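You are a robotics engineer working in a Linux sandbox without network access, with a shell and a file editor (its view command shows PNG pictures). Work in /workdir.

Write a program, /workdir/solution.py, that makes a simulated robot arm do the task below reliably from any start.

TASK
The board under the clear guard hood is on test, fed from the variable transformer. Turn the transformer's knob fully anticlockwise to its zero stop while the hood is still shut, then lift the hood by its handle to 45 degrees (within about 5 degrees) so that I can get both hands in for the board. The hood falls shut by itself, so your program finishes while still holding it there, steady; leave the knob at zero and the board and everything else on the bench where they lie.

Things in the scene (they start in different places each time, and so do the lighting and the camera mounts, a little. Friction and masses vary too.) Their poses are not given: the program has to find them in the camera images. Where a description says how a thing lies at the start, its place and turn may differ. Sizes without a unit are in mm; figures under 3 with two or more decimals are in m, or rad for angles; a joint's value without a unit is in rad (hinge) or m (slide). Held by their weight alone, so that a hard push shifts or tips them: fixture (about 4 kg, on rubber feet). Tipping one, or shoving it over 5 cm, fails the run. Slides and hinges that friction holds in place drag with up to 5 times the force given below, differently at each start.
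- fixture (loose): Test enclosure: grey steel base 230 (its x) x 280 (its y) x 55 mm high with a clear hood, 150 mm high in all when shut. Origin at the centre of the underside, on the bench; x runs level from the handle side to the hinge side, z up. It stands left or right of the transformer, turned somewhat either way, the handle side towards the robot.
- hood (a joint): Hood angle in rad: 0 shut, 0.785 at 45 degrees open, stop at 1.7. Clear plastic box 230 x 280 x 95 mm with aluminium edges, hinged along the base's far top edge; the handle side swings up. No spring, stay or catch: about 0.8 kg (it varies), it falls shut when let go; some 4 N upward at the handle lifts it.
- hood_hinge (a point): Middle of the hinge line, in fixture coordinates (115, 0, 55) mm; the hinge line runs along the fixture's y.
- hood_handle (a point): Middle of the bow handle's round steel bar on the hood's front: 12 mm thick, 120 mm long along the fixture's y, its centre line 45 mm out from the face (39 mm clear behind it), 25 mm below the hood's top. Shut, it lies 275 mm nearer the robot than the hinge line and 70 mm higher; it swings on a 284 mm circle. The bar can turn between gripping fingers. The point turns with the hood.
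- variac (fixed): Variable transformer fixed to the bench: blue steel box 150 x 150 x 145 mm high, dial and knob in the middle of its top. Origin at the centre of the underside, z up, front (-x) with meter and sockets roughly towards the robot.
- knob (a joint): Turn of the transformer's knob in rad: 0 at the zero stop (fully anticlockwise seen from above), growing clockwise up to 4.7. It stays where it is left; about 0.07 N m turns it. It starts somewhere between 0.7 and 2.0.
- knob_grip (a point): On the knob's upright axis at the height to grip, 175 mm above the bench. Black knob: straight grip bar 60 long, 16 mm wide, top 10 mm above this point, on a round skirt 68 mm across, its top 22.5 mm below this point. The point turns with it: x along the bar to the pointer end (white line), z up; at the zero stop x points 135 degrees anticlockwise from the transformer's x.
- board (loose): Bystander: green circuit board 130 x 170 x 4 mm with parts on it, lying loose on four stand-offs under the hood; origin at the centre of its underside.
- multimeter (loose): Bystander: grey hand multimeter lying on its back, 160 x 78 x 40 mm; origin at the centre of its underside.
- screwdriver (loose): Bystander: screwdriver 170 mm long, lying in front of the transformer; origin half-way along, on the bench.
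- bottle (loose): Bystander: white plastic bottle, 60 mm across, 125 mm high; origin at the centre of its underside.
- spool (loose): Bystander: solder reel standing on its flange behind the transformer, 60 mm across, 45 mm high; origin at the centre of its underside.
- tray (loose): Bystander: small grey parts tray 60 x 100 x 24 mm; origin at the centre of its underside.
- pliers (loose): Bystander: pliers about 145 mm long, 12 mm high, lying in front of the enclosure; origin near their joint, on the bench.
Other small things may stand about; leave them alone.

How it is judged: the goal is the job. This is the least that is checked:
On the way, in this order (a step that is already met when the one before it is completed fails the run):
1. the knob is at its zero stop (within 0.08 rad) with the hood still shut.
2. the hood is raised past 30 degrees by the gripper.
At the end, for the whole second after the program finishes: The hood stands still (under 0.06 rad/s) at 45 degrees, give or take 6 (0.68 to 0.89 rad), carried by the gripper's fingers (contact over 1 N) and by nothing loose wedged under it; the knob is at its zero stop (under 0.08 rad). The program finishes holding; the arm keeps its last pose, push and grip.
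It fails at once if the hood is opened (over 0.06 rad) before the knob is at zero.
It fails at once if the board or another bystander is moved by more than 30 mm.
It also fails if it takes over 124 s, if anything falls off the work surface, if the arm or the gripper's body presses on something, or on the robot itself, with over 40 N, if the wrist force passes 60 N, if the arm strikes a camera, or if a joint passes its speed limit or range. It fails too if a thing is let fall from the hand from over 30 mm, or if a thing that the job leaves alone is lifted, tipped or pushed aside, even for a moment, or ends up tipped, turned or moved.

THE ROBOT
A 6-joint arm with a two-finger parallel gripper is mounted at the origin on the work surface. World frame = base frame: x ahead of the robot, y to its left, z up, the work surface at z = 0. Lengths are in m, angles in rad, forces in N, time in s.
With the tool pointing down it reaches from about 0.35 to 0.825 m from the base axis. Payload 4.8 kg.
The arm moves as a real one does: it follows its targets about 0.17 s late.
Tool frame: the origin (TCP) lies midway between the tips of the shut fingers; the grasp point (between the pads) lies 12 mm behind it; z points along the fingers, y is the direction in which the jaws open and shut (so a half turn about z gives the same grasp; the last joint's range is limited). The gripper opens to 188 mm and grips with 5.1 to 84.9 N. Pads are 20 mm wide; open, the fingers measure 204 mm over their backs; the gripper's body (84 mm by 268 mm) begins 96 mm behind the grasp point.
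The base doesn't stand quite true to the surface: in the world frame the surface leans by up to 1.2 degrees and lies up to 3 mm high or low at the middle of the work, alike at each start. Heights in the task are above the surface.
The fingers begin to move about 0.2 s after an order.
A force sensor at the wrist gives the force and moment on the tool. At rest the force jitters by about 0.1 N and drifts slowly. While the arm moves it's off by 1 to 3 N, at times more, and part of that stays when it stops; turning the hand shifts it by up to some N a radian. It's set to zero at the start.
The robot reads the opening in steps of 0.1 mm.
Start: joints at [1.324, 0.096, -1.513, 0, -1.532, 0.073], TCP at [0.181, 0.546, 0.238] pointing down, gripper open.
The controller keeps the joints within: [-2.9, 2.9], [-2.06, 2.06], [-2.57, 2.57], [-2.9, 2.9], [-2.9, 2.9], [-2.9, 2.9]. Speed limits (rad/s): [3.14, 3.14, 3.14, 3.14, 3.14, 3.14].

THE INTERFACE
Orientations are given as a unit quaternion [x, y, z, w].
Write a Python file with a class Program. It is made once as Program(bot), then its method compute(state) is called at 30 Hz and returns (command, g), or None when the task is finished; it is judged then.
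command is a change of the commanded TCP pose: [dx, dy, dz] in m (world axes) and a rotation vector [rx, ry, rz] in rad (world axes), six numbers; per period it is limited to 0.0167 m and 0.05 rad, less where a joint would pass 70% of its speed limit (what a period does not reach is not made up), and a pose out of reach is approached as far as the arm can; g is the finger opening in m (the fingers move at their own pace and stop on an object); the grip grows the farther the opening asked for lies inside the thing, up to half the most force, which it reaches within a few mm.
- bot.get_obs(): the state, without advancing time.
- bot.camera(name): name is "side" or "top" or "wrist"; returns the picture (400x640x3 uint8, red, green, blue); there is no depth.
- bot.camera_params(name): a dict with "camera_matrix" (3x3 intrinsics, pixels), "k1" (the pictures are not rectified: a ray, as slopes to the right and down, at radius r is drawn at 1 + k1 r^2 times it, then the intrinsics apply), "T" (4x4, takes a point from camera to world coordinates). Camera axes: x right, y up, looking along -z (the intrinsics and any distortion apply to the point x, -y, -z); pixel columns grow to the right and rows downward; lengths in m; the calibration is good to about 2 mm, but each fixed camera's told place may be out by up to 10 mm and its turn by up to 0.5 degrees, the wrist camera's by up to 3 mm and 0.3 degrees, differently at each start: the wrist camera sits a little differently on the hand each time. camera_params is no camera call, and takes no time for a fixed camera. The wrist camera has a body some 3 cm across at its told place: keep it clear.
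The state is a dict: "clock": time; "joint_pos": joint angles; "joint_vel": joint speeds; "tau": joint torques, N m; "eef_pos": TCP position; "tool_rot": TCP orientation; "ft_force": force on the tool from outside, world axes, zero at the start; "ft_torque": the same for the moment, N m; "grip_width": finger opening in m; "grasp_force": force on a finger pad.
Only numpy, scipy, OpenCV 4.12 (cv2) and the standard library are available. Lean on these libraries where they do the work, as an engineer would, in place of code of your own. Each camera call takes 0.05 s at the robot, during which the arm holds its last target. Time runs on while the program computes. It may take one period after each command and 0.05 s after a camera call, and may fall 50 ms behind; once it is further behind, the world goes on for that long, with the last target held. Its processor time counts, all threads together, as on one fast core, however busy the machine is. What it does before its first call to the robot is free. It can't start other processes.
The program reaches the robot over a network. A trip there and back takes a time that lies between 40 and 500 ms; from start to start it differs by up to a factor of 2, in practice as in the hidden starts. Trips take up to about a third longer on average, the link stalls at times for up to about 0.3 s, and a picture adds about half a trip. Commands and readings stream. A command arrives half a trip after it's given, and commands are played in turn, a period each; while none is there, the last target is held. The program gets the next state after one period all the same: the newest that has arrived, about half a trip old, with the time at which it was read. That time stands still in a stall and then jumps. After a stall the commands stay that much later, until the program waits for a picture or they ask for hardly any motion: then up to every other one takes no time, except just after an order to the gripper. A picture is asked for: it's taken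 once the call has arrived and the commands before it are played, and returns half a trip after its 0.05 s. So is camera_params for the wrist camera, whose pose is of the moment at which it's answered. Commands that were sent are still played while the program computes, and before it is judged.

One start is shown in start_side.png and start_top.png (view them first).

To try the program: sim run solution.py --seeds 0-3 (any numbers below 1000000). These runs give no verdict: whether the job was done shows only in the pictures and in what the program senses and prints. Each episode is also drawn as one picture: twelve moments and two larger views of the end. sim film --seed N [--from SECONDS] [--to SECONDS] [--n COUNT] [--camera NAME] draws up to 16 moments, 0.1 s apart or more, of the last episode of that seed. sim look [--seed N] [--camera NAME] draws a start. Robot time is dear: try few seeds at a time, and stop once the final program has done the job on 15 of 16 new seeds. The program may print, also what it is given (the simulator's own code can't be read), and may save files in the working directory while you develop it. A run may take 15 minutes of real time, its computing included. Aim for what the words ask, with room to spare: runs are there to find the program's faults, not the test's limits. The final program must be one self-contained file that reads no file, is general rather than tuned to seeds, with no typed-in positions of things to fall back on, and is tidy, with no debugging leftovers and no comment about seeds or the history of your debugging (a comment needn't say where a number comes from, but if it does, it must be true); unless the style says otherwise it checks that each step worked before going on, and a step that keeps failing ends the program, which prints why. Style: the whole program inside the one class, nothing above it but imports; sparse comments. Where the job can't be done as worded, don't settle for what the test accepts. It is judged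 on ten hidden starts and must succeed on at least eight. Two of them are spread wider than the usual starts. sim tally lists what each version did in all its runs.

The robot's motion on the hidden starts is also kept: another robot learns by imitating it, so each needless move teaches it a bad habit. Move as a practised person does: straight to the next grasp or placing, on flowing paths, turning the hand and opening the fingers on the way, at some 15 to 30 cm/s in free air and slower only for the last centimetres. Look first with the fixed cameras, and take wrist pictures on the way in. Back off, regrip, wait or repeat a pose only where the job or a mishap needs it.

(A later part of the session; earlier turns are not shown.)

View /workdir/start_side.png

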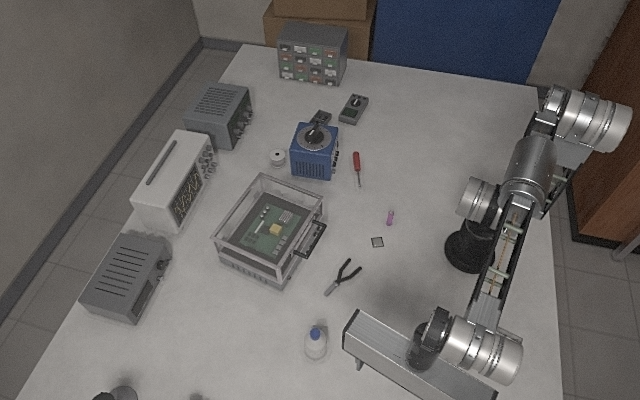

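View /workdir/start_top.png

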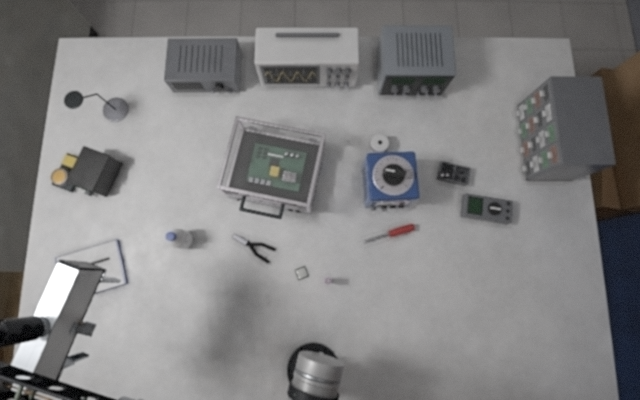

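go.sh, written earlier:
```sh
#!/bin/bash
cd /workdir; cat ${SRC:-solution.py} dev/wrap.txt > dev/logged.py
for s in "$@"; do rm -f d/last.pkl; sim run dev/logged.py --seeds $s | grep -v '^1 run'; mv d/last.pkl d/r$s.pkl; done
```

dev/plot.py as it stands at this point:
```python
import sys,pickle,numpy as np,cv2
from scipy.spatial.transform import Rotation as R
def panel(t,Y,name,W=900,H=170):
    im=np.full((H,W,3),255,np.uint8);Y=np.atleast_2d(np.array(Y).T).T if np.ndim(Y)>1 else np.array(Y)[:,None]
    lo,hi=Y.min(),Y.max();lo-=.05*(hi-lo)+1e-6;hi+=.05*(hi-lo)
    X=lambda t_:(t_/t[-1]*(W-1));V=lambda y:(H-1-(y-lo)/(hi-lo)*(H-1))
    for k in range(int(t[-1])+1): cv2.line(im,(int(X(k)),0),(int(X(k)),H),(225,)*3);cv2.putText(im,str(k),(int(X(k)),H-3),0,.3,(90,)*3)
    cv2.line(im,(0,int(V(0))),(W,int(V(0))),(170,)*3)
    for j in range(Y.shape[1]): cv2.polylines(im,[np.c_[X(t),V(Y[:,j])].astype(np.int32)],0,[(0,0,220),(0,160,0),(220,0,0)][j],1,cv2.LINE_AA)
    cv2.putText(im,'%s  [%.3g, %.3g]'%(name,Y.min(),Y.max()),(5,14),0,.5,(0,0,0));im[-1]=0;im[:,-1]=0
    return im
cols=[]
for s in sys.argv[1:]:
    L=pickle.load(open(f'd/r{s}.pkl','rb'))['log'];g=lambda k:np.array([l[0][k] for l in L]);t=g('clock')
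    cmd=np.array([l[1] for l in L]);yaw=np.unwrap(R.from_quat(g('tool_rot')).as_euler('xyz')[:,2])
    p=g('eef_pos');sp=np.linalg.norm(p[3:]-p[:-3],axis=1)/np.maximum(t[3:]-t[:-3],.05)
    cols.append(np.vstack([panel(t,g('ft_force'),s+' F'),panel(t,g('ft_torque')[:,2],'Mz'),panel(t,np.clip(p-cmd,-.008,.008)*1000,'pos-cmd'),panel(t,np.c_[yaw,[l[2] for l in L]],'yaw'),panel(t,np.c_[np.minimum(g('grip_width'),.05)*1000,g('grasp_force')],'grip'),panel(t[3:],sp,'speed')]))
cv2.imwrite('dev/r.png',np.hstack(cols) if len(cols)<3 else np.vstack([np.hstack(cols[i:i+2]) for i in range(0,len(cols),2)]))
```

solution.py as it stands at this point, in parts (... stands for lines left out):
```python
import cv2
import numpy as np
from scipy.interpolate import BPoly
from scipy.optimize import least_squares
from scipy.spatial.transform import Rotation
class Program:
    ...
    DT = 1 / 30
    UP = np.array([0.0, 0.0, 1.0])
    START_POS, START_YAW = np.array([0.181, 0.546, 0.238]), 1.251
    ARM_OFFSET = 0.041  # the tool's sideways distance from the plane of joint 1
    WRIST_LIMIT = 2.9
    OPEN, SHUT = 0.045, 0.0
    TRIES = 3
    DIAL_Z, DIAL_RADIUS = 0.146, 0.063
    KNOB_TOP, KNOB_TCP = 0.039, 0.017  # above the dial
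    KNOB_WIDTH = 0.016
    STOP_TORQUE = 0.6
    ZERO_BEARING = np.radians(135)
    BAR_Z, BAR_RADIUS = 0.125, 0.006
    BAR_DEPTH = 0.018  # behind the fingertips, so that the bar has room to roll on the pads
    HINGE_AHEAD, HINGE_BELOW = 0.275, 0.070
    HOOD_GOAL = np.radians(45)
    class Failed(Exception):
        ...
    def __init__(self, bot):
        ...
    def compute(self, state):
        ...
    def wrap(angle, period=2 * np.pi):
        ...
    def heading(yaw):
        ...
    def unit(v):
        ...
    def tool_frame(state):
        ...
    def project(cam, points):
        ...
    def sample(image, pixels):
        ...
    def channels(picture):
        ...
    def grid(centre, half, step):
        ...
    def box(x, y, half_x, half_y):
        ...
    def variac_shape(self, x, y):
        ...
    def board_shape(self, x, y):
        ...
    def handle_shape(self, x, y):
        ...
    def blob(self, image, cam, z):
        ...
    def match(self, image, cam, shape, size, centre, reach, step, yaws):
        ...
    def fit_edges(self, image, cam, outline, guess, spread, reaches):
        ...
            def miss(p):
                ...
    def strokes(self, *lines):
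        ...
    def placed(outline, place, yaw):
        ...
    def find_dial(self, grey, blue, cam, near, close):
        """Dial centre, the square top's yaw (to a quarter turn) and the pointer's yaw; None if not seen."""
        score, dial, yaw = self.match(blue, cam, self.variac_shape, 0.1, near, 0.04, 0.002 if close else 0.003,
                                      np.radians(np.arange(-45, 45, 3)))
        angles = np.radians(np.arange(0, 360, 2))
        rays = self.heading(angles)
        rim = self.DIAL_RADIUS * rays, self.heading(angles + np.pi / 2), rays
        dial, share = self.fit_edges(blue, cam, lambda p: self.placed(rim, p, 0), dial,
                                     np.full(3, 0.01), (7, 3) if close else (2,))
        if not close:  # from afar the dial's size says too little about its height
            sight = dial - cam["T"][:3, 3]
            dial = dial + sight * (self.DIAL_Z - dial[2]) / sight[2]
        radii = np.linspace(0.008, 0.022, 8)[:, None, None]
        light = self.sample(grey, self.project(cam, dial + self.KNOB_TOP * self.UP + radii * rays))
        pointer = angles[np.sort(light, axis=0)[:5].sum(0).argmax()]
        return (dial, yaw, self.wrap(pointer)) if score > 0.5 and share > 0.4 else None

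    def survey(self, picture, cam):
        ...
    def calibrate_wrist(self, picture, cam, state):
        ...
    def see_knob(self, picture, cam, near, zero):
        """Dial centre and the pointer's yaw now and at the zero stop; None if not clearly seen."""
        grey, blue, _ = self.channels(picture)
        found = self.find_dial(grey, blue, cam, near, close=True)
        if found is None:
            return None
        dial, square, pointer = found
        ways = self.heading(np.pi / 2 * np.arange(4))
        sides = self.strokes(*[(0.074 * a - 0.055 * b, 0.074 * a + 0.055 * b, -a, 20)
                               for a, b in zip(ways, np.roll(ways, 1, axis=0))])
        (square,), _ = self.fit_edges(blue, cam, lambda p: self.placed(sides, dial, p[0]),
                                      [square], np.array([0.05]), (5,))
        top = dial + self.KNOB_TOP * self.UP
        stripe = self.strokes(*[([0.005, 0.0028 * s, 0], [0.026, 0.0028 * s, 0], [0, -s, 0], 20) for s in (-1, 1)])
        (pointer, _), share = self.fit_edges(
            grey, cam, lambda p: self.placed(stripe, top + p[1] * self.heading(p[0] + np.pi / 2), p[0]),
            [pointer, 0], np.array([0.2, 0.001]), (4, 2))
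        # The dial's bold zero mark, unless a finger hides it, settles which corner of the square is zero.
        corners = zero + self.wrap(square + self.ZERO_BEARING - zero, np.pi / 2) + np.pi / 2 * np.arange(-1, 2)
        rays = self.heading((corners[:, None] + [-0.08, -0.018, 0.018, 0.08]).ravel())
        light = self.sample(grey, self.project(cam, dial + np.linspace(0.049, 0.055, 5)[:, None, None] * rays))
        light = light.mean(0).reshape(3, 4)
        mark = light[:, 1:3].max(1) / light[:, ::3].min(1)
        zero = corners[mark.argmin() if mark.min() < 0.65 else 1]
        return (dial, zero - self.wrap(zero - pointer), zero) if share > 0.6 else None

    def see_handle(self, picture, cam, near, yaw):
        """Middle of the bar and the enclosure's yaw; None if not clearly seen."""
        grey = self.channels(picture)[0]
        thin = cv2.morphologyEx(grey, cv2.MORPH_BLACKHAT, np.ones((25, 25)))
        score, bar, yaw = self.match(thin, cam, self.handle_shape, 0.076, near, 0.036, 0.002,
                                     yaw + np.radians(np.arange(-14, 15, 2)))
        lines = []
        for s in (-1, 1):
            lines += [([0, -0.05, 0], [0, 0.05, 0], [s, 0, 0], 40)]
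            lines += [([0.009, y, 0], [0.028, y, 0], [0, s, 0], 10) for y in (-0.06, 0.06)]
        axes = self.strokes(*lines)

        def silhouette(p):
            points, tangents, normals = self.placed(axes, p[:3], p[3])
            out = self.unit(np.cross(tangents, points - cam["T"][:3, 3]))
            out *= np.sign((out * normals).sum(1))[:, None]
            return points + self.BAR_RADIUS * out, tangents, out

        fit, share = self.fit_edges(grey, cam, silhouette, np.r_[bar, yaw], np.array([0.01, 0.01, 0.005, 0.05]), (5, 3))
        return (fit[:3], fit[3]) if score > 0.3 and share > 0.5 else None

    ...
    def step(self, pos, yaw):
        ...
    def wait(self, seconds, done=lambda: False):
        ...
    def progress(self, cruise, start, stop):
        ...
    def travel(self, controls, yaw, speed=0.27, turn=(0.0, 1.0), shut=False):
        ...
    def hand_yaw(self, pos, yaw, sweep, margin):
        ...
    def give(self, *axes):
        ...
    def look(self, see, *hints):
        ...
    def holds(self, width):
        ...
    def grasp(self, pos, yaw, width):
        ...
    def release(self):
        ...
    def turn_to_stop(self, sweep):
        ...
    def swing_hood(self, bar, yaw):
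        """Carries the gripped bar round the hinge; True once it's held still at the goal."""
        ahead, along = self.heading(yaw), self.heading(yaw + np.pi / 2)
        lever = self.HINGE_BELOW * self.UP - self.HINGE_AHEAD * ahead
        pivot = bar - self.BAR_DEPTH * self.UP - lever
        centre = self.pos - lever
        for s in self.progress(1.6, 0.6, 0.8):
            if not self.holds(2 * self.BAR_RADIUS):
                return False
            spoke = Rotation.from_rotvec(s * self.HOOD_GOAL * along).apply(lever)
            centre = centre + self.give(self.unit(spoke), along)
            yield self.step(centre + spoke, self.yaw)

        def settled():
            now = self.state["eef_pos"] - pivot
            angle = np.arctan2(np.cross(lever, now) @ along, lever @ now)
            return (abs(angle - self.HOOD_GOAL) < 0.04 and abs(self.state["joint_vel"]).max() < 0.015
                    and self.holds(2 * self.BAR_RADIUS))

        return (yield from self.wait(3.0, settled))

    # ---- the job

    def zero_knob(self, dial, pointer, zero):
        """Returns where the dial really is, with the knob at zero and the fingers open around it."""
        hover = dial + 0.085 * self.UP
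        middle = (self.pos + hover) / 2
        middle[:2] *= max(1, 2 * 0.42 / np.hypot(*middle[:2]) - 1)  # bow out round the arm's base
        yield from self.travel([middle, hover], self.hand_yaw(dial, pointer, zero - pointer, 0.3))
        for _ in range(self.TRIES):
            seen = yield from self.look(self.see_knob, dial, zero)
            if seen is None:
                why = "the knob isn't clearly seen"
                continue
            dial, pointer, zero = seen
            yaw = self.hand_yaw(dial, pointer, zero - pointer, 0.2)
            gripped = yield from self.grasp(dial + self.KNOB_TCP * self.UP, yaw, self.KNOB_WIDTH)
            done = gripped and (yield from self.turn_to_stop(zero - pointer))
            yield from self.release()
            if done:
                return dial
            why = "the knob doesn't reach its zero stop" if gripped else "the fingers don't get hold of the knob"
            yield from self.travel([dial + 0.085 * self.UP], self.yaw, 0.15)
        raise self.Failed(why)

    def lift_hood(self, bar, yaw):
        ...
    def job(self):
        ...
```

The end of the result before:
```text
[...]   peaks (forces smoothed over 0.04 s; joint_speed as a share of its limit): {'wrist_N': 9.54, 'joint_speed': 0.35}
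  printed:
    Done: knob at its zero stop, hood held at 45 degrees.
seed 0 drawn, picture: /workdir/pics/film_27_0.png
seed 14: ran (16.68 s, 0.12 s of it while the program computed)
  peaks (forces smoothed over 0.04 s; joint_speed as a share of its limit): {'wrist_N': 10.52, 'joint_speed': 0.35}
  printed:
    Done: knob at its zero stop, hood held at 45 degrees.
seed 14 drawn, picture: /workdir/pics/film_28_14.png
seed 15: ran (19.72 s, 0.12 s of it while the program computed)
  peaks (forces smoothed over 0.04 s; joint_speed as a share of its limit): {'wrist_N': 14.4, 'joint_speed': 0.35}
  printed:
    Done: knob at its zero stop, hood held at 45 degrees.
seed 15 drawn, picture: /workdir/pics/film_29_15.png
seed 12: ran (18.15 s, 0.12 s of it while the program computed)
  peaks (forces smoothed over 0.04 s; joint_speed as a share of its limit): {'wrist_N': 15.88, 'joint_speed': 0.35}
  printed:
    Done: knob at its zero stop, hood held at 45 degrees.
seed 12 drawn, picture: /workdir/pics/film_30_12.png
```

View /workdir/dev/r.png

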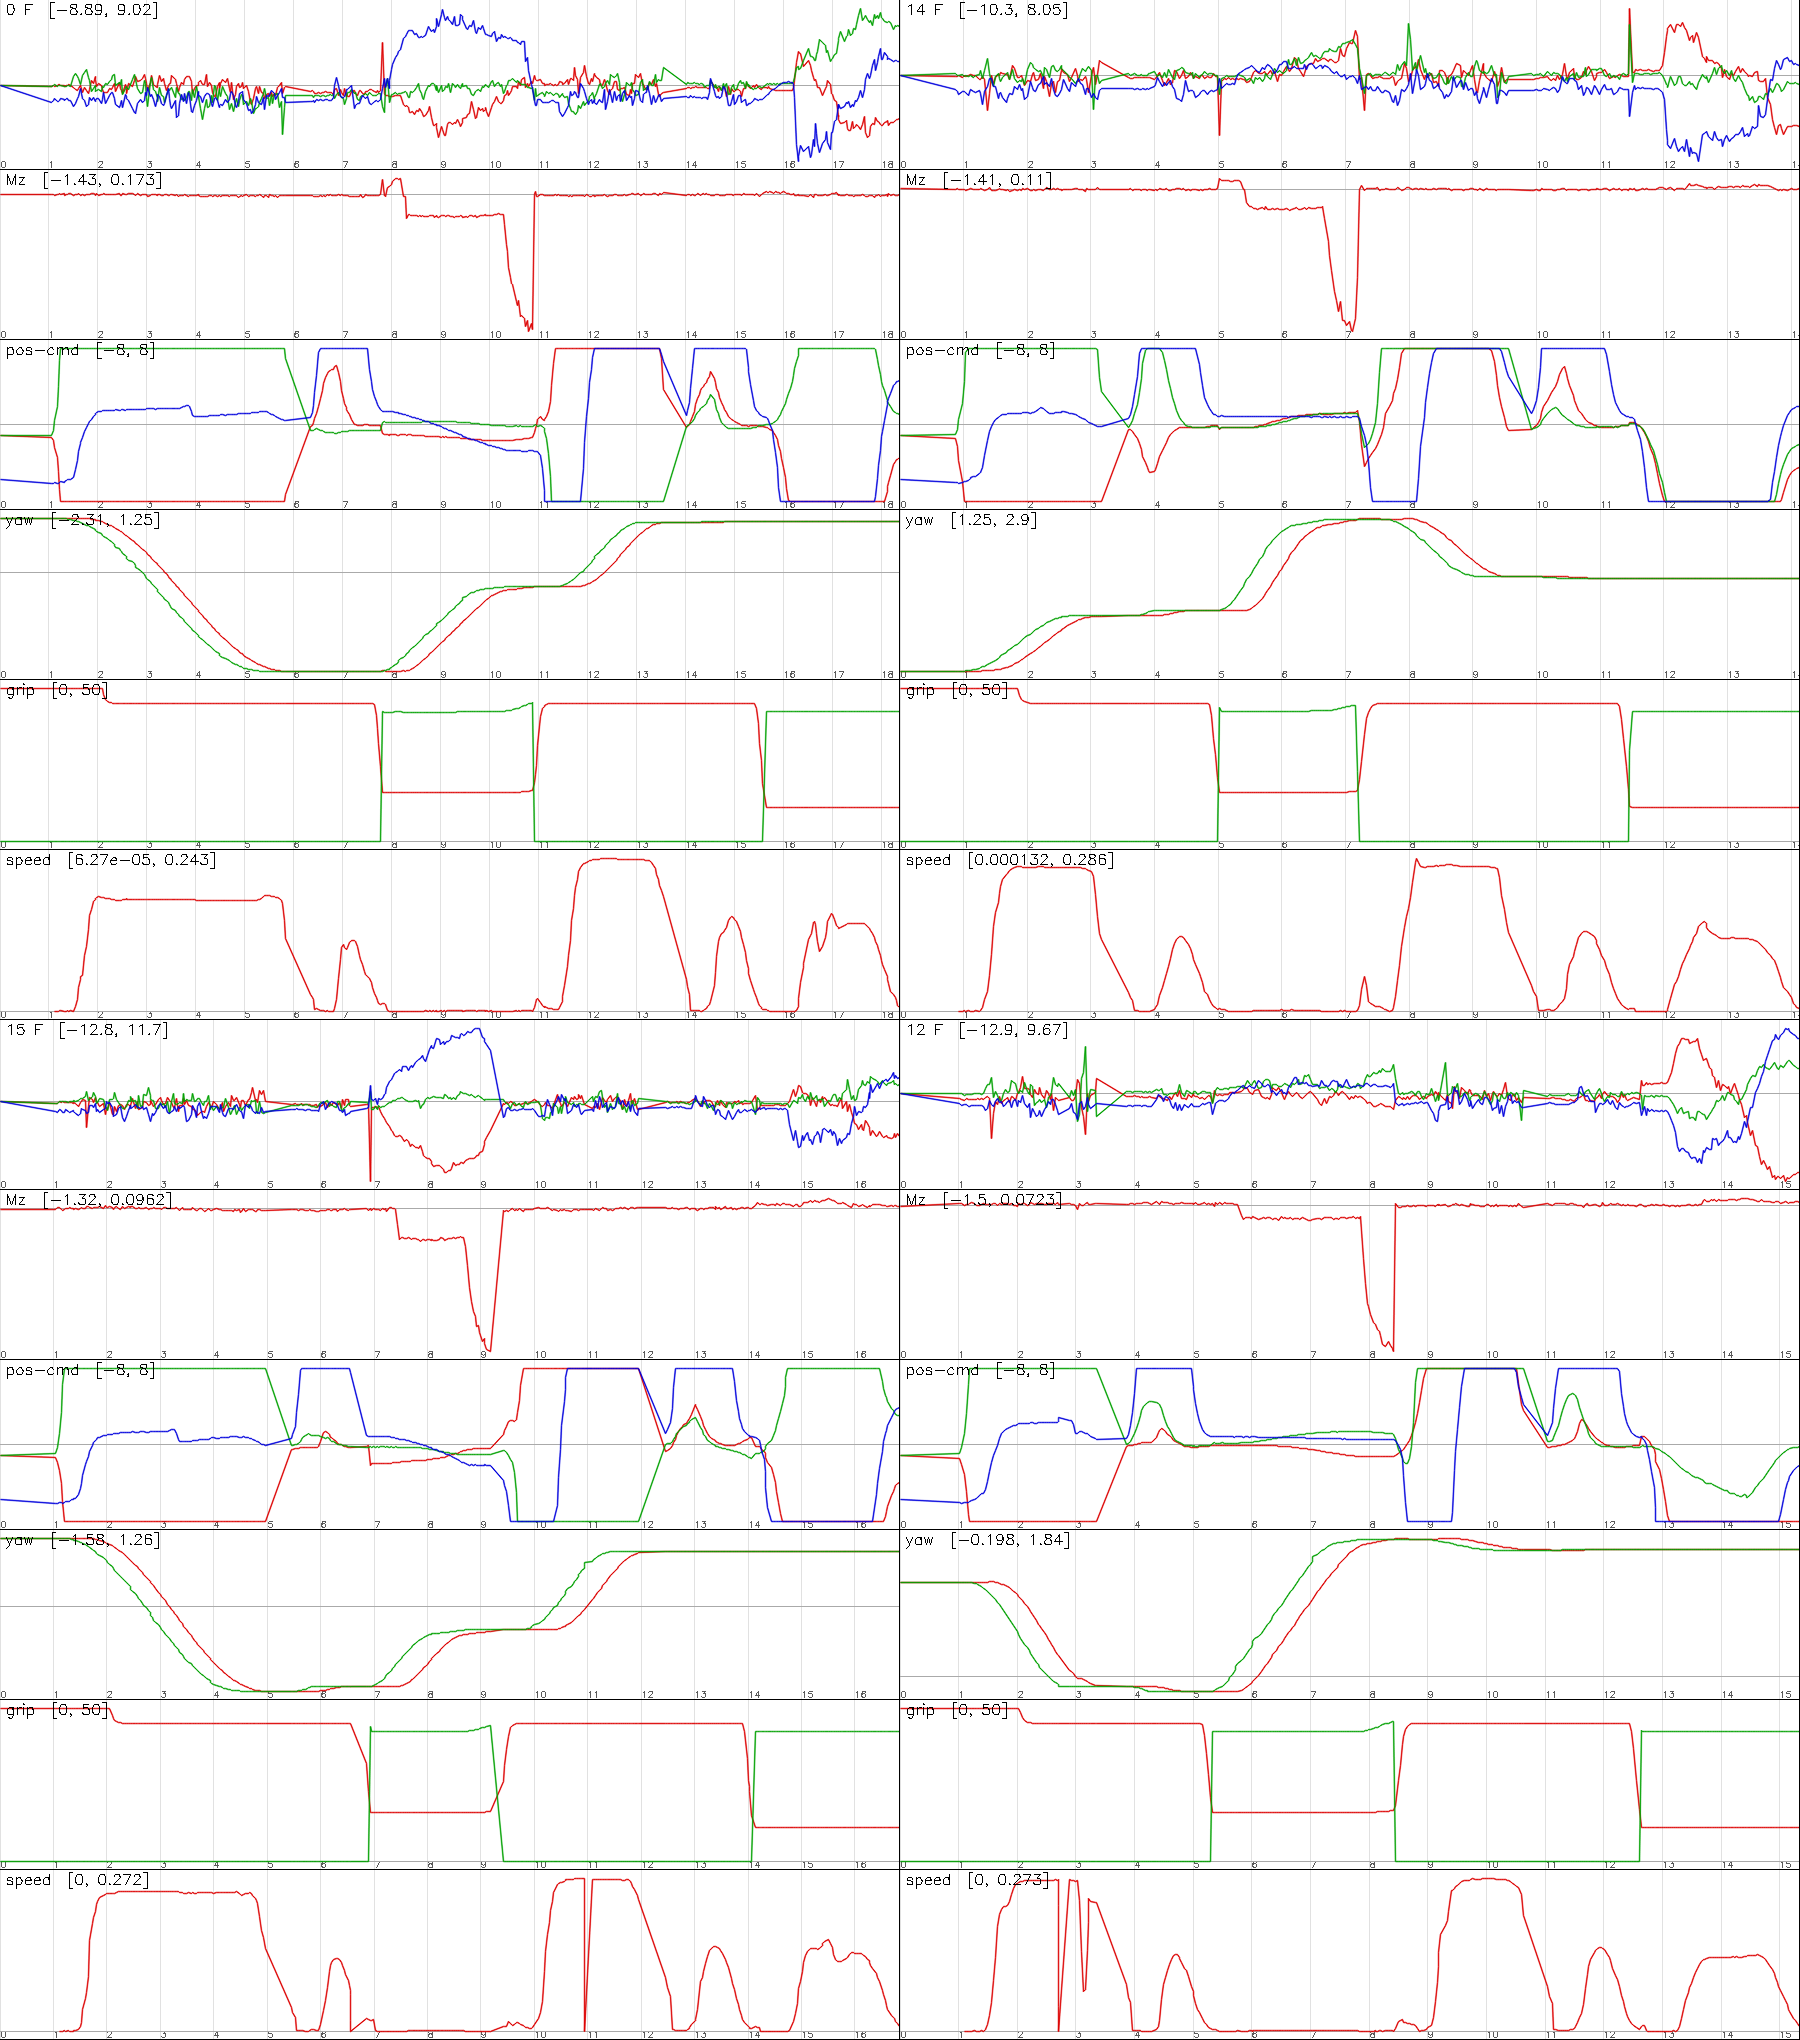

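```bash
cd /workdir; cat > dev/arc.py <<'E'
import sys,pickle,numpy as np
np.set_printoptions(precision=1,suppress=True,linewidth=200)
for s in sys.argv[1:]:
    r=pickle.load(open(f'd/r{s}.pkl','rb'));bar,yaw=r['calls'][-1][2];L=r['log'];tare=r['pics'][-1][2]['ft_force']
    a=np.array([np.cos(yaw),np.sin(yaw),0]);b=np.array([-a[1],a[0],0]);z=np.array([0,0,1.])
    piv=bar-0.018*z+.275*a-.07*z;rows=[]
    for st,p,y,o in L:
        if st['grasp_force']>15 and st['grip_width']<.013:
            d=st['eef_pos']-piv;u=d-(d@b)*b;R=np.linalg.norm(u);u/=R;F=st['ft_force']-tare
            rows.append([np.degrees(np.arctan2(u[2],-u@a))-14.28,R*1e3-283.8,d@b*1e3,F@u,F@b,F@np.cross(b,u)])
    rows=np.array(rows);idx=[np.argmax(rows[:,0]>=k) for k in (-9,1,5,10,15,20,25,30,35,40,43)]+[-1]
    print(s,'yaw %.0f'%np.degrees(yaw),bar*1000)
    for n,c in zip(('ang','dR','lat','Fr','Fl','Ft'),rows[idx].T): print('  ',n,c)
E
python3 dev/arc.py 6 13 0 14 15 12
cat > dev/end.py <<'E'
import sys,pickle,numpy as np,cv2
sys.path.insert(0,'.');from solution import *
P=Program(None);rows=[]
for s in sys.argv[1:]:
    r=pickle.load(open(f'd/r{s}.pkl','rb'));bar,yaw=r['calls'][-1][2];dial,ptr,zero=[c for c in r['calls'] if c[0]=='see_knob'][-1][2]
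    top0=[c for c in r['calls'] if c[0]=='survey'][0]
    a=P.heading(yaw);b=P.heading(yaw+np.pi/2);z=P.UP;hinge=bar+.275*a-.07*z
    im,cam=r['end']['wrist'];im=im.copy()
    for ang,col in((0,(0,255,255)),(40,(255,0,0)),(45,(0,255,0)),(50,(255,0,0))):
        R=Rotation.from_rotvec(np.radians(ang)*b)
        pts=[(-.23,.14,0),(0,.14,0)] if ang==0 else [(-.23,.14,.095),(0,.14,.095),(-.23,.14,0)]
        for x,y,h in pts+([(-.23,-.14,0)] if ang==0 else []):
            cv2.circle(im,tuple(P.project(cam,hinge+R.apply(x*a+y*b+h*z)).astype(int)),3,col,-1)
    t,tc=r['end']['top'];d0=top0[2][0]
    g=P.grid(np.zeros(3),.07,.0007)[::-1,::-1]@Rotation.from_euler('z',zero).as_matrix().T+d0+.039*z
    k=P.sample(t,P.project(tc,g))[:200,:200].copy();cv2.line(k,(100,0),(100,40),(255,0,0))
    df=np.clip(np.abs(cv2.GaussianBlur(t.astype(np.float32)-top0[1][0],(0,0),1)).max(2)*4,0,255).astype(np.uint8)
    df=cv2.cvtColor(df[80:380,95:545],cv2.COLOR_GRAY2RGB)
    k=cv2.resize(k,(300,300));cv2.putText(k,s,(5,25),0,.8,(255,255,0),2)
    rows.append(np.hstack([im[:300,130:600],k,df]))
if len(rows)>4: rows=[np.hstack(rows[i:i+2]) for i in range(0,len(rows),2)]
o=np.vstack(rows)[...,::-1];cv2.imwrite('dev/r.png',o if o.shape[1]<2000 else cv2.resize(o,None,fx=.8,fy=.8,interpolation=cv2.INTER_AREA))
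E
python3 dev/end.py 0 14 15 12
```

View /workdir/dev/r.png

```text
6 yaw -18 [446.5 228.5 124.2]
   ang [-0.   1.3  5.1 10.4 15.6 20.7 25.1 30.2 35.6 40.5 43.  45. ]
   dR [0.  0.1 0.2 0.6 1.1 1.7 2.2 2.8 3.5 4.2 4.6 4.9]
   lat [-0.2 -0.2 -0.1  0.1  0.3  0.4  0.5  0.6  0.8  0.8  0.9  0.9]
   Fr [ 0.5  1.2  1.4  1.6  2.3  3.   4.5  6.6  9.2 11.  10.9 11.2]
   Fl [1.  2.  5.3 3.9 4.4 5.  5.3 5.5 4.6 4.5 4.6 4.6]
   Ft [-0.7 -5.6 -5.9 -5.4 -4.8 -4.3 -3.5 -4.5 -4.9 -3.7 -3.9 -3.2]
13 yaw -0 [ 427.7 -128.   129.4]
   ang [ 0.1  1.5  5.1 10.2 16.  20.2 25.6 30.3 35.4 40.  43.1 44.5]
   dR [-0.7 -0.6 -0.5 -0.2  0.3  0.7  1.3  1.9  2.5  3.1  3.6  3.7]
   lat [-0.3 -0.2 -0.   0.2  0.4  0.5  0.7  0.8  0.9  0.9  0.9  0.9]
   Fr [-0.3 -7.8 -8.2 -6.  -4.5 -3.6 -4.8 -3.6  0.2  5.1  6.7  6.8]
   Fl [ 0.3 -0.4 -0.7  0.1  1.   0.9  0.1  0.8  0.1  0.8  2.   2. ]
   Ft [-1.  -4.8 -5.6 -4.9 -3.6 -4.8 -4.4 -3.6 -4.1 -3.7 -2.8 -3.2]
0 yaw -23 [403.6 328.7 123.9]
   ang [ 0.1  1.8  5.2 11.  15.6 20.3 25.8 30.9 35.  40.7 43.  44.9]
   dR [0.4 0.6 0.8 1.3 1.8 2.3 3.  3.7 4.3 5.1 5.5 5.8]
   lat [-0.1 -0.2 -0.1  0.1  0.3  0.4  0.4  0.4  0.5  0.5  0.4  0.5]
   Fr [-0.3 -3.3 -3.9 -0.2 -2.8  3.3  4.2  3.9  4.3  5.7  7.1  6.2]
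   Fl [0.  3.6 4.1 4.2 2.6 3.5 3.5 4.9 5.9 5.8 5.4 4.9]
   Ft [-0.  -6.  -6.4 -6.3 -5.7 -3.7 -4.9 -5.1 -4.  -3.2 -3.5 -2.9]
14 yaw 39 [ 514.2 -156.2  129.8]
   ang [ 0.2  1.3  5.9 10.5 15.6 20.  25.5 30.1 35.5 41.  43.3 44.5]
   dR [-0.2 -0.2 -0.1  0.1  0.3  0.7  1.1  1.6  2.1  2.6  2.9  3. ]
   lat [-0.   0.2  0.4  0.5  0.6  0.7  0.9  1.   1.1  1.   0.9  0.9]
   Fr [-10.8  -4.9  -5.6  -6.5  -3.7  -4.9  -4.3  -3.3  -2.4   3.1   5.1   5.3]
   Fl [-0.7 -4.5 -3.6 -3.8 -2.1 -0.6 -0.  -1.5 -3.1  0.6  2.2  2.7]
   Ft [-0.3 -4.5 -6.2 -6.2 -4.1 -3.7 -3.8 -2.8 -4.  -2.  -3.  -2.8]
15 yaw -32 [475.2 305.  124.1]
   ang [ 0.2  1.2  5.4 10.6 15.1 20.7 25.5 30.1 35.8 40.1 43.3 44.6]
   dR [-0.2 -0.1  0.3  0.8  1.3  2.   2.8  3.4  4.3  5.   5.5  5.7]
   lat [-0.9 -0.9 -0.8 -0.5 -0.4 -0.2 -0.1  0.   0.2  0.3  0.4  0.4]
   Fr [-2.2 -1.8 -2.8 -1.9 -2.  -2.1 -2.3 -0.8  2.9  5.2  6.8  7.2]
   Fl [-1.3  0.3  0.6  0.3  0.4  0.4  0.4 -0.8  0.4  0.6 -0.5 -0.7]
   Ft [-0.4 -3.3 -3.8 -4.3 -3.1 -4.1 -5.  -2.9 -4.5 -3.2 -3.2 -2.7]
12 yaw 7 [ 413.4 -196.8  130.7]
   ang [ 0.2  1.4  5.7 10.7 15.2 20.5 25.6 30.6 35.5 40.4  0.2 42.9]
   dR [-0.7 -0.6 -0.4 -0.1  0.2  0.8  1.4  1.9  2.5  3.  -0.7  3.4]
   lat [-0.3 -0.1  0.1  0.4  0.6  0.8  1.   1.1  1.2  1.2 -0.3  1.3]
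   Fr [ -3.   -9.9 -10.8  -6.7  -5.2  -3.4  -2.    2.7   9.2  14.2  -3.   13.6]
   Fl [-0.1 -3.4 -3.3 -3.3 -1.1  0.2 -0.4  3.5  5.7  5.4 -0.1  5.3]
   Ft [-1.1 -4.6 -5.4 -4.4 -4.2 -3.7 -4.1 -3.5 -3.5 -3.5 -1.1 -3.6]
```

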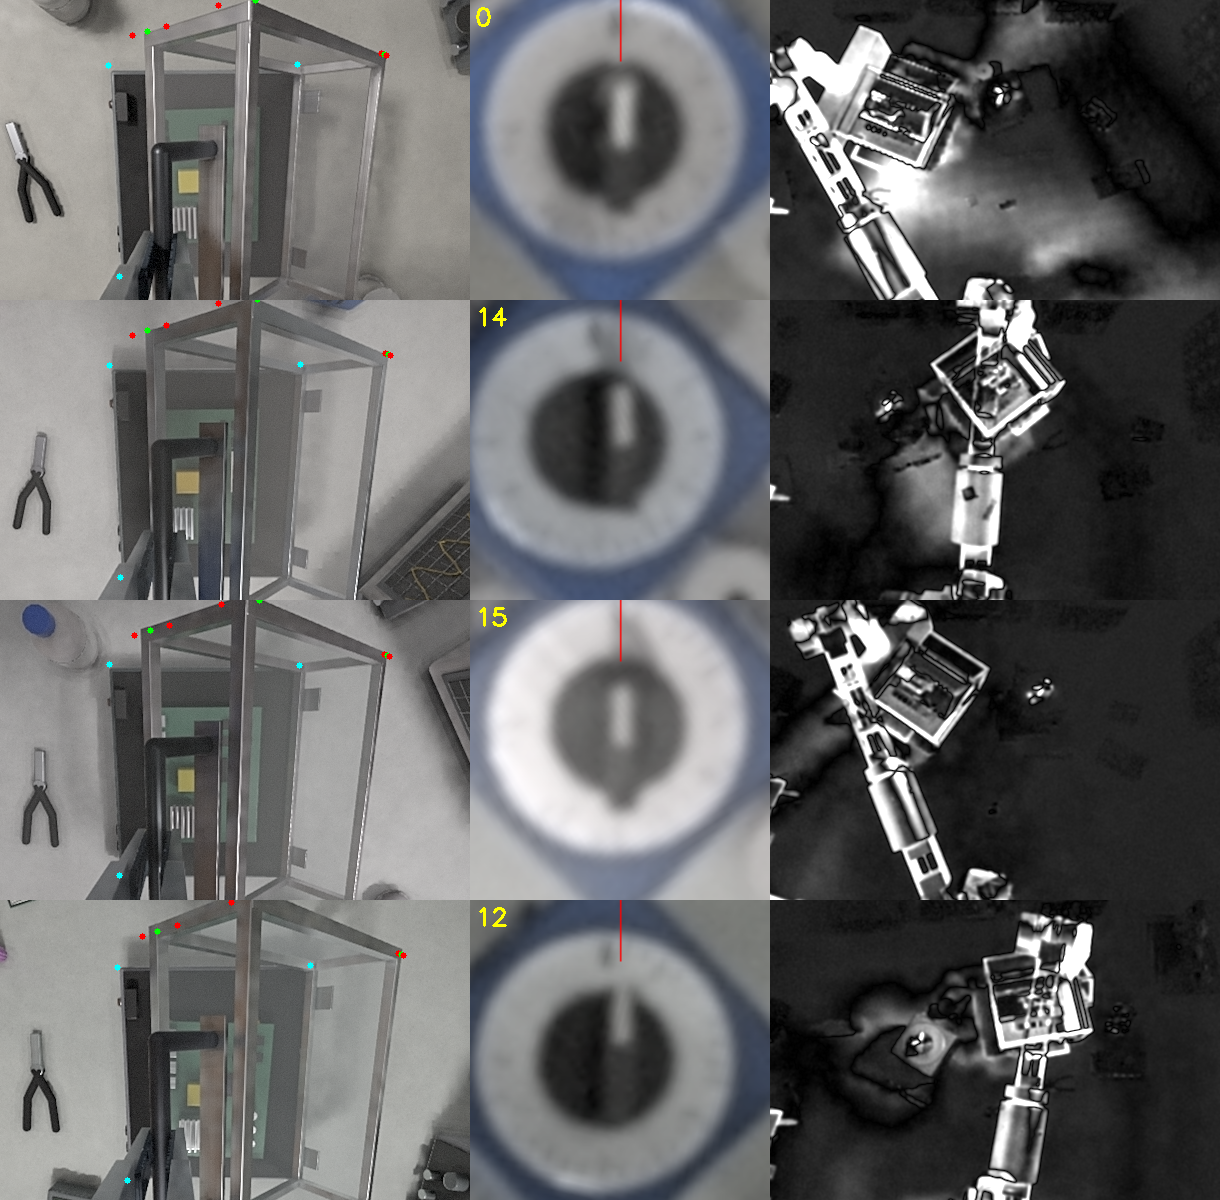

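```bash
cd /workdir; python3 - <<'E'
s=open('solution.py').read()
s=s.replace('''        pivot = bar - self.BAR_DEPTH * self.UP - lever
''','''        roll = self.BAR_RADIUS * self.HOOD_GOAL * self.UP  # the turning bar rolls down the pads
        pivot = bar - lever - self.BAR_DEPTH * self.UP + roll
''').replace("self.step(centre + spoke, self.yaw)","self.step(centre + spoke + s * roll, self.yaw)")
s=s.replace("abs(angle - self.HOOD_GOAL) < 0.04","abs(angle - self.HOOD_GOAL) < 0.05")
s=s.replace("zero - pointer, 0.2)","zero - pointer, 0.12)").replace("zero - pointer, 0.3)","zero - pointer, 0.18)")
open('solution.py','w').write(s)
E
sed -i 's/piv=bar-0.018\*z/piv=bar-0.018*z/; s/d=st\[.eef_pos.\]-piv;/d=st["eef_pos"]-piv;d=d-z*.006*(np.arctan2(d[2],-d@a)-.249);/' dev/arc.py
dev/go.sh 12 2 9 7; python3 dev/arc.py 12 2 9 7; python3 dev/plot.py 12 2 9 7
```

View /workdir/dev/r.png

```text
seed 12: ran (18.1 s, 0.07 s of it while the program computed)
  peaks (forces smoothed over 0.04 s; joint_speed as a share of its limit): {'wrist_N': 12.99, 'joint_speed': 0.35}
  printed:
    Done: knob at its zero stop, hood held at 45 degrees.
seed 12 drawn, picture: /workdir/pics/film_31_12.png
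seed 2: ran (19.87 s, 0.06 s of it while the program computed)
  peaks (forces smoothed over 0.04 s; joint_speed as a share of its limit): {'wrist_N': 10.11, 'joint_speed': 0.53}
  printed:
    Done: knob at its zero stop, hood held at 45 degrees.
seed 2 drawn, picture: /workdir/pics/film_32_2.png
seed 9: ran (17.75 s, 0.05 s of it while the program computed)
  peaks (forces smoothed over 0.04 s; joint_speed as a share of its limit): {'wrist_N': 13.74, 'joint_speed': 0.35}
  printed:
    Done: knob at its zero stop, hood held at 45 degrees.
seed 9 drawn, picture: /workdir/pics/film_33_9.png
seed 7: ran (19.08 s, 0.12 s of it while the program computed)
  peaks (forces smoothed over 0.04 s; joint_speed as a share of its limit): {'wrist_N': 13.43, 'joint_speed': 0.34}
  printed:
    Done: knob at its zero stop, hood held at 45 degrees.
seed 7 drawn, picture: /workdir/pics/film_34_7.png
12 yaw 7 [ 413.5 -196.9  129.6]
   ang [ 0.2  1.4  5.3 10.6 15.1 20.5 25.2 30.6 35.7 40.8 43.  43.3]
   dR [-0.6 -0.5 -0.5 -0.7 -0.6 -0.5 -0.5 -0.4 -0.4 -0.4 -0.4 -0.4]
   lat [-0.3 -0.1  0.1  0.4  0.6  0.8  1.   1.1  1.2  1.2  1.3  1.3]
   Fr [-2.2 -9.7 -9.9 -7.2 -6.  -4.1 -5.8 -3.5  0.6  4.6  5.1  4.8]
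   Fl [-1.  -3.7 -3.9 -2.8 -2.4 -0.7 -0.9 -0.2  1.8  3.4  2.9  2.8]
   Ft [-0.  -5.1 -5.5 -4.7 -3.9 -3.2 -3.  -4.6 -2.6 -2.4 -2.9 -3.6]
2 yaw -40 [463.4 143.9 125.9]
   ang [ 0.1  1.1  5.2 10.2 15.6 20.2 25.1 30.8 35.1 40.6 43.3 43.9]
   dR [0.5 0.5 0.7 1.  1.3 1.5 1.7 1.9 2.1 2.2 2.3 2.3]
   lat [-0.3 -0.4 -0.4 -0.2 -0.   0.   0.1  0.2  0.2  0.4  0.4  0.4]
   Fr [1.1 3.9 5.5 6.9 6.  6.2 7.1 6.7 6.8 7.5 7.9 6.8]
   Fl [0.7 4.6 6.5 4.9 4.4 5.4 6.5 5.5 5.7 4.3 3.7 4.1]
   Ft [-0.5 -4.7 -6.7 -4.9 -4.7 -4.6 -3.8 -5.3 -4.1 -2.8 -3.1 -3.3]
9 yaw 21 [ 472.2 -147.6  129.8]
   ang [ 0.2  1.3  5.8 10.4 15.4 20.4 26.3 30.3 35.6 40.5 43.2 44.9]
   dR [-1.  -0.9 -1.  -1.3 -1.4 -1.4 -1.4 -1.5 -1.5 -1.5 -1.6 -1.6]
   lat [-0.2 -0.   0.2  0.4  0.6  0.8  1.   1.1  1.1  1.1  1.   0.9]
   Fr [ -3.7  -8.9 -11.7 -11.5  -9.2  -6.5  -3.7  -3.5  -4.3  -0.2   2.3   3. ]
   Fl [ 1.6 -3.9 -2.7 -1.2 -1.6 -0.5  0.  -0.2 -0.4  2.7  2.1  4.1]
   Ft [-0.2 -3.9 -4.6 -4.7 -4.2 -4.1 -2.8 -2.5 -2.8 -3.1 -1.9 -2.1]
7 yaw 2 [ 429.7 -140.4  129.1]
   ang [ 0.2  1.1  5.1 10.3 15.7 20.8 25.7 30.  35.5 40.  43.  43.1]
   dR [-0.6 -0.5 -0.4 -0.2 -0.1  0.1  0.3  0.4  0.4  0.4  0.5  0.5]
   lat [-0.4 -0.3 -0.   0.2  0.3  0.5  0.6  0.6  0.7  0.7  0.6  0.6]
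   Fr [ -0.3  -9.7 -10.1  -7.2  -5.4  -4.6  -3.8   0.5   4.6   8.1   8.8   8.3]
   Fl [ 0.6 -2.6 -2.  -1.5 -1.7 -0.  -0.6  0.4  1.2  1.5  1.8  1.9]
   Ft [-0.7 -6.  -6.4 -5.2 -6.1 -6.3 -5.3 -4.4 -2.5 -1.7 -3.9 -3.8]
```

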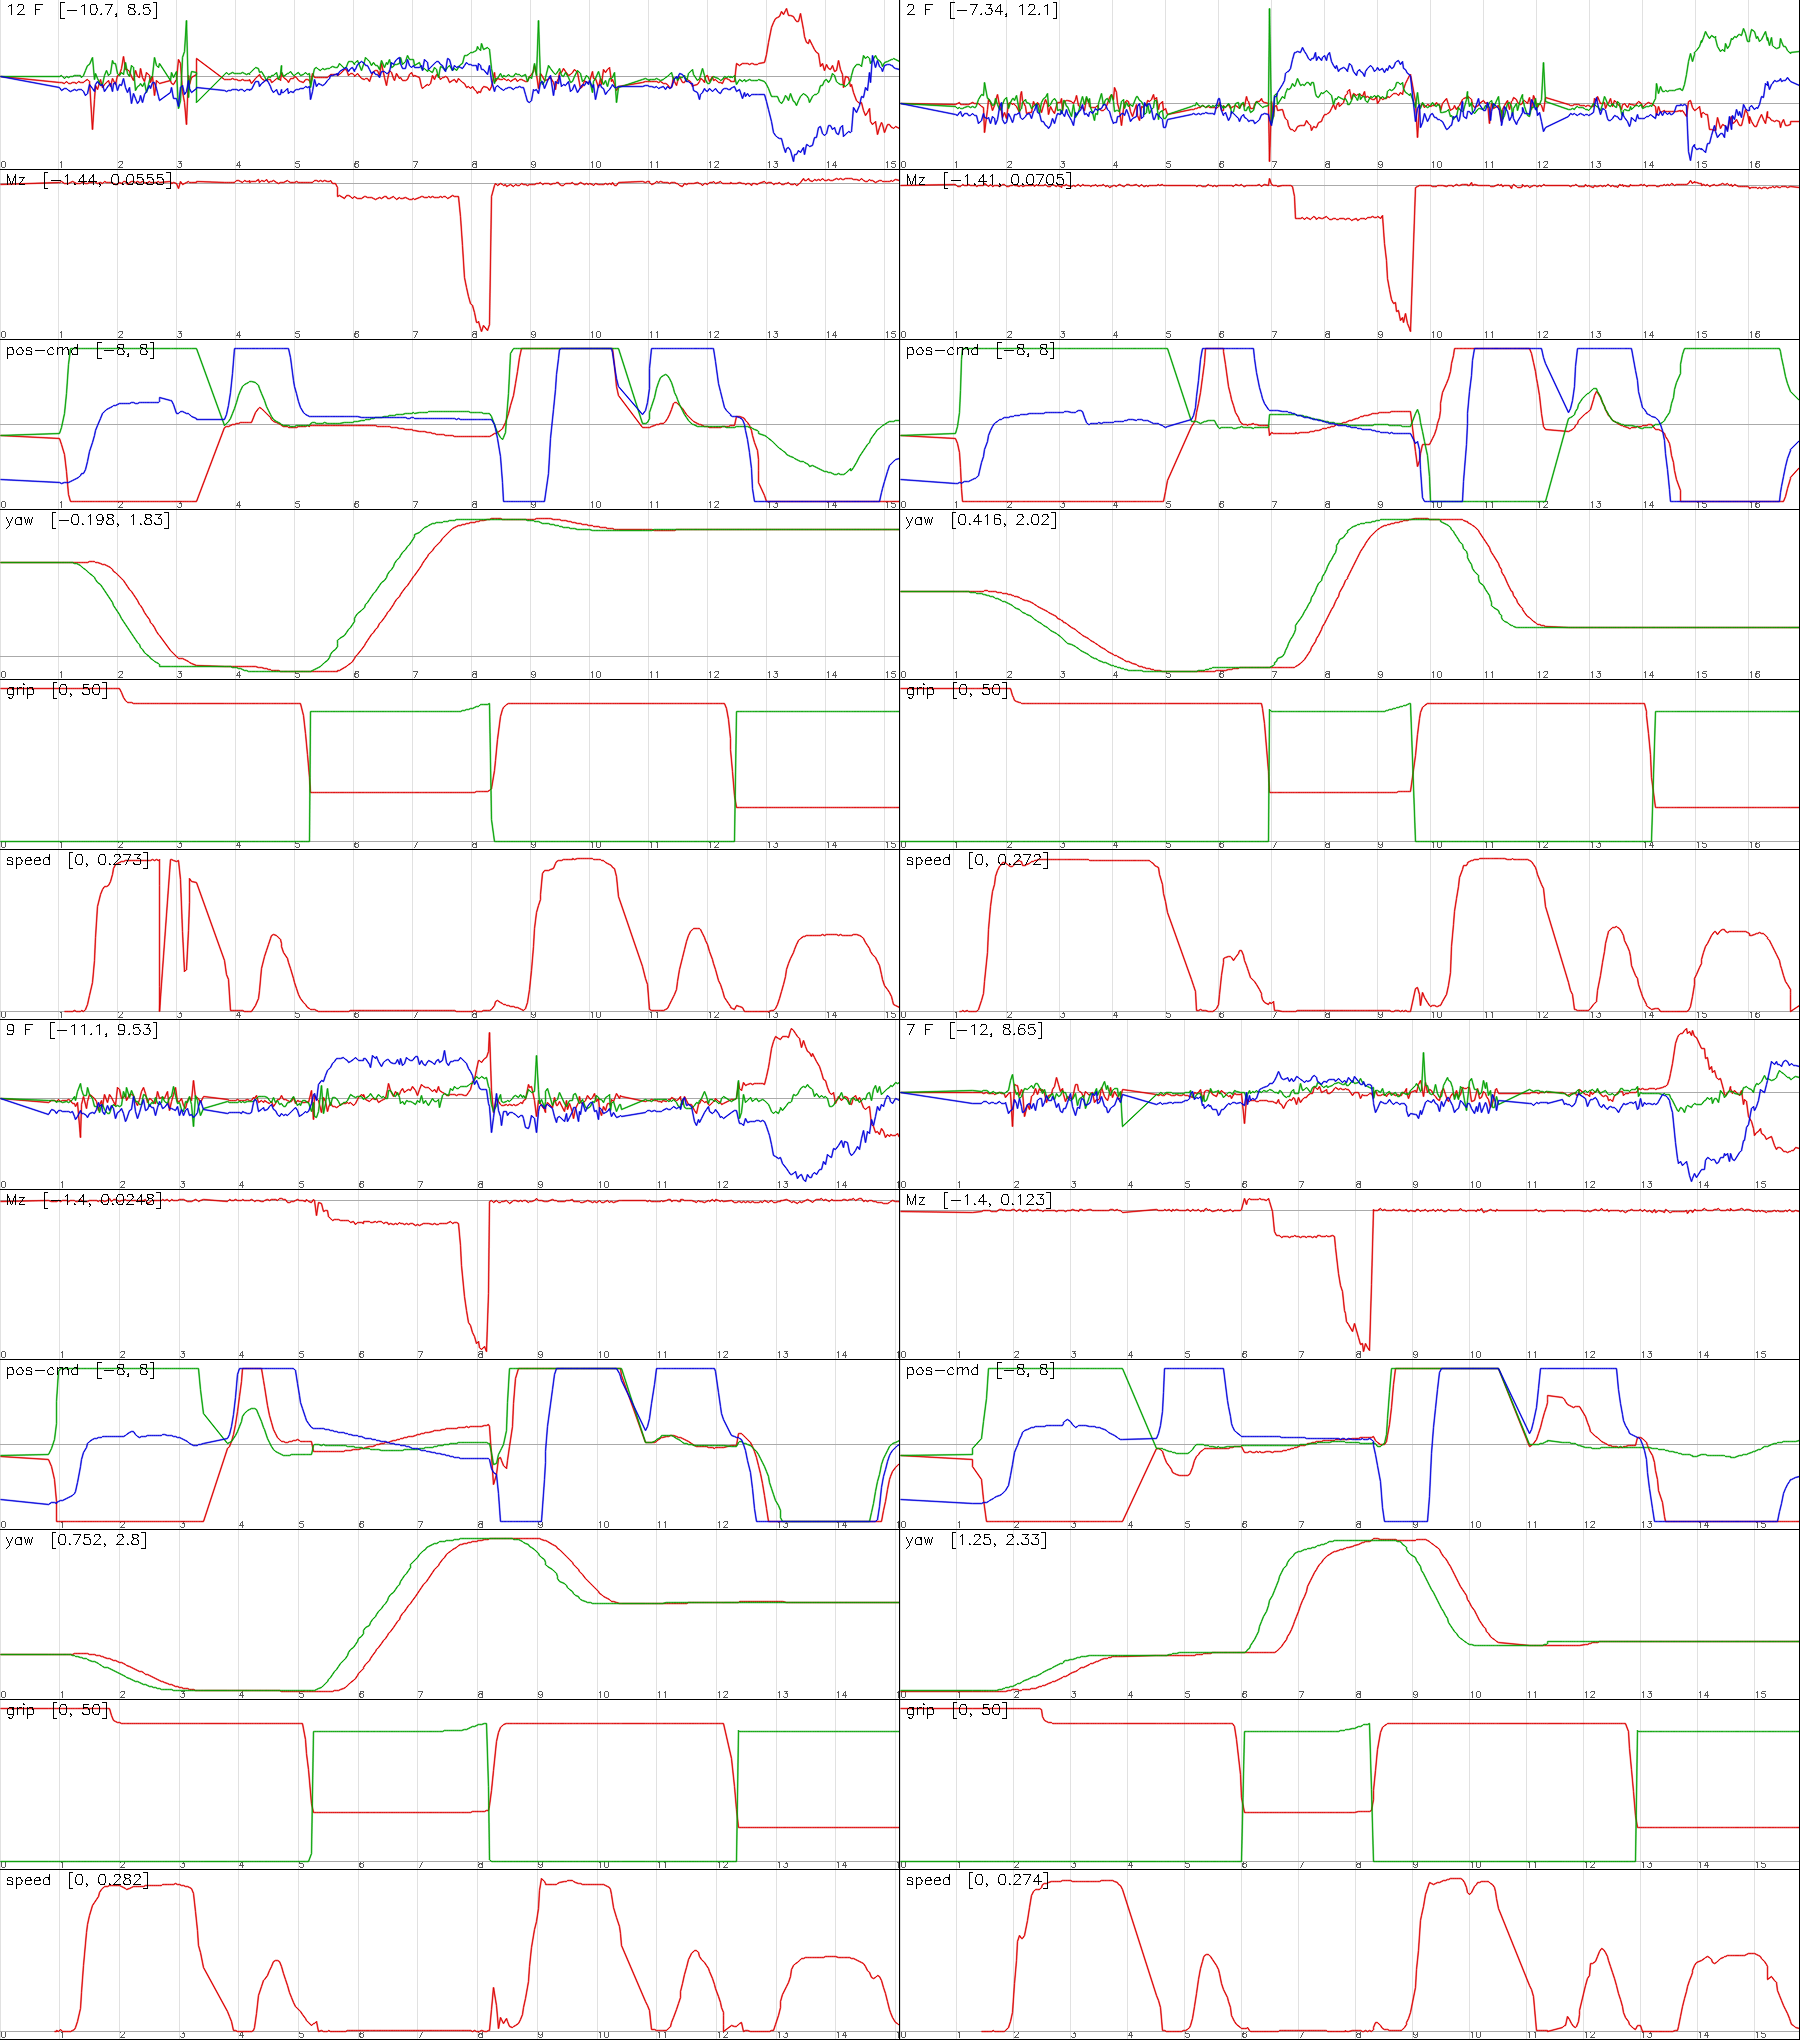

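```bash
cd /workdir; python3 - <<'E'
s=open('solution.py').read()
a=s.index("        def settled():");b=s.index("    # ---- the job")
s=s[:a]+'''        rest = self.state
        for _ in range(round(4 / self.DT)):
            yield self.step(self.pos, self.yaw)
            if np.linalg.norm(self.state["eef_pos"] - rest["eef_pos"]) > 0.001:
                rest = self.state
            elif self.state["clock"] - rest["clock"] > 0.35:
                now = self.state["eef_pos"] - pivot
                angle = np.arctan2(np.cross(lever, now) @ along, lever @ now)
                if abs(angle - self.HOOD_GOAL) < 0.06:
                    return self.holds(2 * self.BAR_RADIUS)
        return False

'''+s[b:]
open('solution.py','w').write(s)
w=open('dev/wrap.txt').read()
w=w.replace('''        try:
            r=super().compute(st)
''','''        try:
            r=None if 'after' in s.rec else super().compute(st)
''').replace('''        if r is None:
''','''        if r is None:
            s.rec.setdefault('after',[]).append(st)
            if len(s.rec['after'])<45: return np.zeros(6), s.opening
''')
open('dev/wrap.txt','w').write(w)
E
cat > dev/sum.py <<'E'
import sys,pickle,numpy as np
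from scipy.spatial.transform import Rotation as R
src=open('solution.py').read().replace("        zero = corners[mark","        self.mk=(mark.min(),share)\n        zero = corners[mark").replace("        return (dial, yaw, self.wrap(p","        self.fd=(score,share)\n        return (dial, yaw, self.wrap(p").replace("        return (fit[:3]","        self.hd=(score,share)\n        return (fit[:3]")
exec(src);P=Program(None)
for s in sys.argv[1:]:
    r=pickle.load(open(f'd/r{s}.pkl','rb'));C=r['calls'];bar,yaw=C[-1][2];dial,ptr,zero=C[1][2];L=r['log'];S=C[0][2]
    P.see_knob(*C[1][1]);P.see_handle(*C[-1][1])
    a=P.heading(yaw);z=P.UP;piv=bar-(0.018-.0047)*z+.275*a-.07*z
    A=r['after'];t=np.array([x['clock'] for x in A]);d=np.array([x['eef_pos'] for x in A])-piv;ang=np.arctan2(d[:,2],-d@a)-.2493
    w=np.abs(np.diff(ang))/np.maximum(np.diff(t),.02)
    st=[l[0] for l in L];mz=np.array([x['ft_torque'][2] for x in st]);i=np.argmax(mz<-.6)
    hit=P.wrap(R.from_quat(st[i]['tool_rot']).as_euler('xyz')[2]-zero,np.pi)
    print(s,'n%d T%.1f k%.2f hit%+.3f fr%.2f | hood %.1f-%.1f w%.3f | q6 %.2f | dial%s vy%.0f bar%s fy%.0f | err %.0f %.0f %.0f %.0f| q'%(len(C),t[0],zero-ptr,hit,-mz[i-15],*np.degrees([ang.min(),ang.max()]),w.max(),max(abs(x['joint_pos'][5]) for x in st),dial.round(2)[:2],np.degrees(zero)-135,bar.round(2)[:2],np.degrees(yaw),1e3*np.linalg.norm((S[0]-dial)[:2]),np.degrees(S[1]-ptr),1e3*np.linalg.norm((C[-1][1][2]-bar)[:2]),np.degrees(S[4]-yaw)),np.round([*P.fd,*P.mk,*P.hd],2))
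E
dev/go.sh 7 0 100 101; python3 dev/sum.py 7 0 100 101
```

```text
seed 7: ran (20.85 s, 0.07 s of it while the program computed)
  peaks (forces smoothed over 0.04 s; joint_speed as a share of its limit): {'wrist_N': 12.93, 'joint_speed': 0.34}
  printed:
    Done: knob at its zero stop, hood held at 45 degrees.
seed 7 drawn, picture: /workdir/pics/film_35_7.png
seed 0: ran (23.17 s, 0.13 s of it while the program computed)
  peaks (forces smoothed over 0.04 s; joint_speed as a share of its limit): {'wrist_N': 9.67, 'joint_speed': 0.35}
  printed:
    Done: knob at its zero stop, hood held at 45 degrees.
seed 0 drawn, picture: /workdir/pics/film_36_0.png
seed 100: ran (23.51 s, 0.07 s of it while the program computed)
  peaks (forces smoothed over 0.04 s; joint_speed as a share of its limit): {'wrist_N': 12.31, 'joint_speed': 0.46}
  printed:
    Done: knob at its zero stop, hood held at 45 degrees.
seed 100 drawn, picture: /workdir/pics/film_37_100.png
seed 101: ran (20.55 s, 0.13 s of it while the program computed)
  peaks (forces smoothed over 0.04 s; joint_speed as a share of its limit): {'wrist_N': 17.69, 'joint_speed': 0.35}
  printed:
    Done: knob at its zero stop, hood held at 45 degrees.
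seed 101 drawn, picture: /workdir/pics/film_38_101.png
7 n3 T16.1 k0.69 hit+0.033 fr0.26 | hood 43.2-43.2 w0.004 | q6 1.93 | dial[0.59 0.22] vy-8 bar[ 0.43 -0.14] fy2 | err 3 -1 5 -2| q [0.85 0.88 0.97 1.   0.55 0.97]
0 n3 T18.9 k1.88 hit+0.007 fr0.21 | hood 44.9-44.9 w0.005 | q6 2.29 | dial[ 0.6  -0.06] vy21 bar[0.4  0.33] fy-23 | err 6 0 5 -1| q [0.9  0.89 0.36 0.95 0.62 0.95]
100 n3 T18.8 k1.40 hit+0.008 fr0.30 | hood 44.7-44.7 w0.005 | q6 2.27 | dial[ 0.53 -0.33] vy-2 bar[0.46 0.2 ] fy-12 | err 16 -1 3 -0| q [0.9  0.85 0.46 1.   0.57 0.99]
101 n3 T16.2 k1.88 hit+0.004 fr0.29 | hood 44.8-44.8 w0.004 | q6 2.37 | dial[0.56 0.21] vy4 bar[ 0.43 -0.22] fy24 | err 2 1 5 0| q [0.81 0.89 0.71 1.   0.6  1.  ]
```

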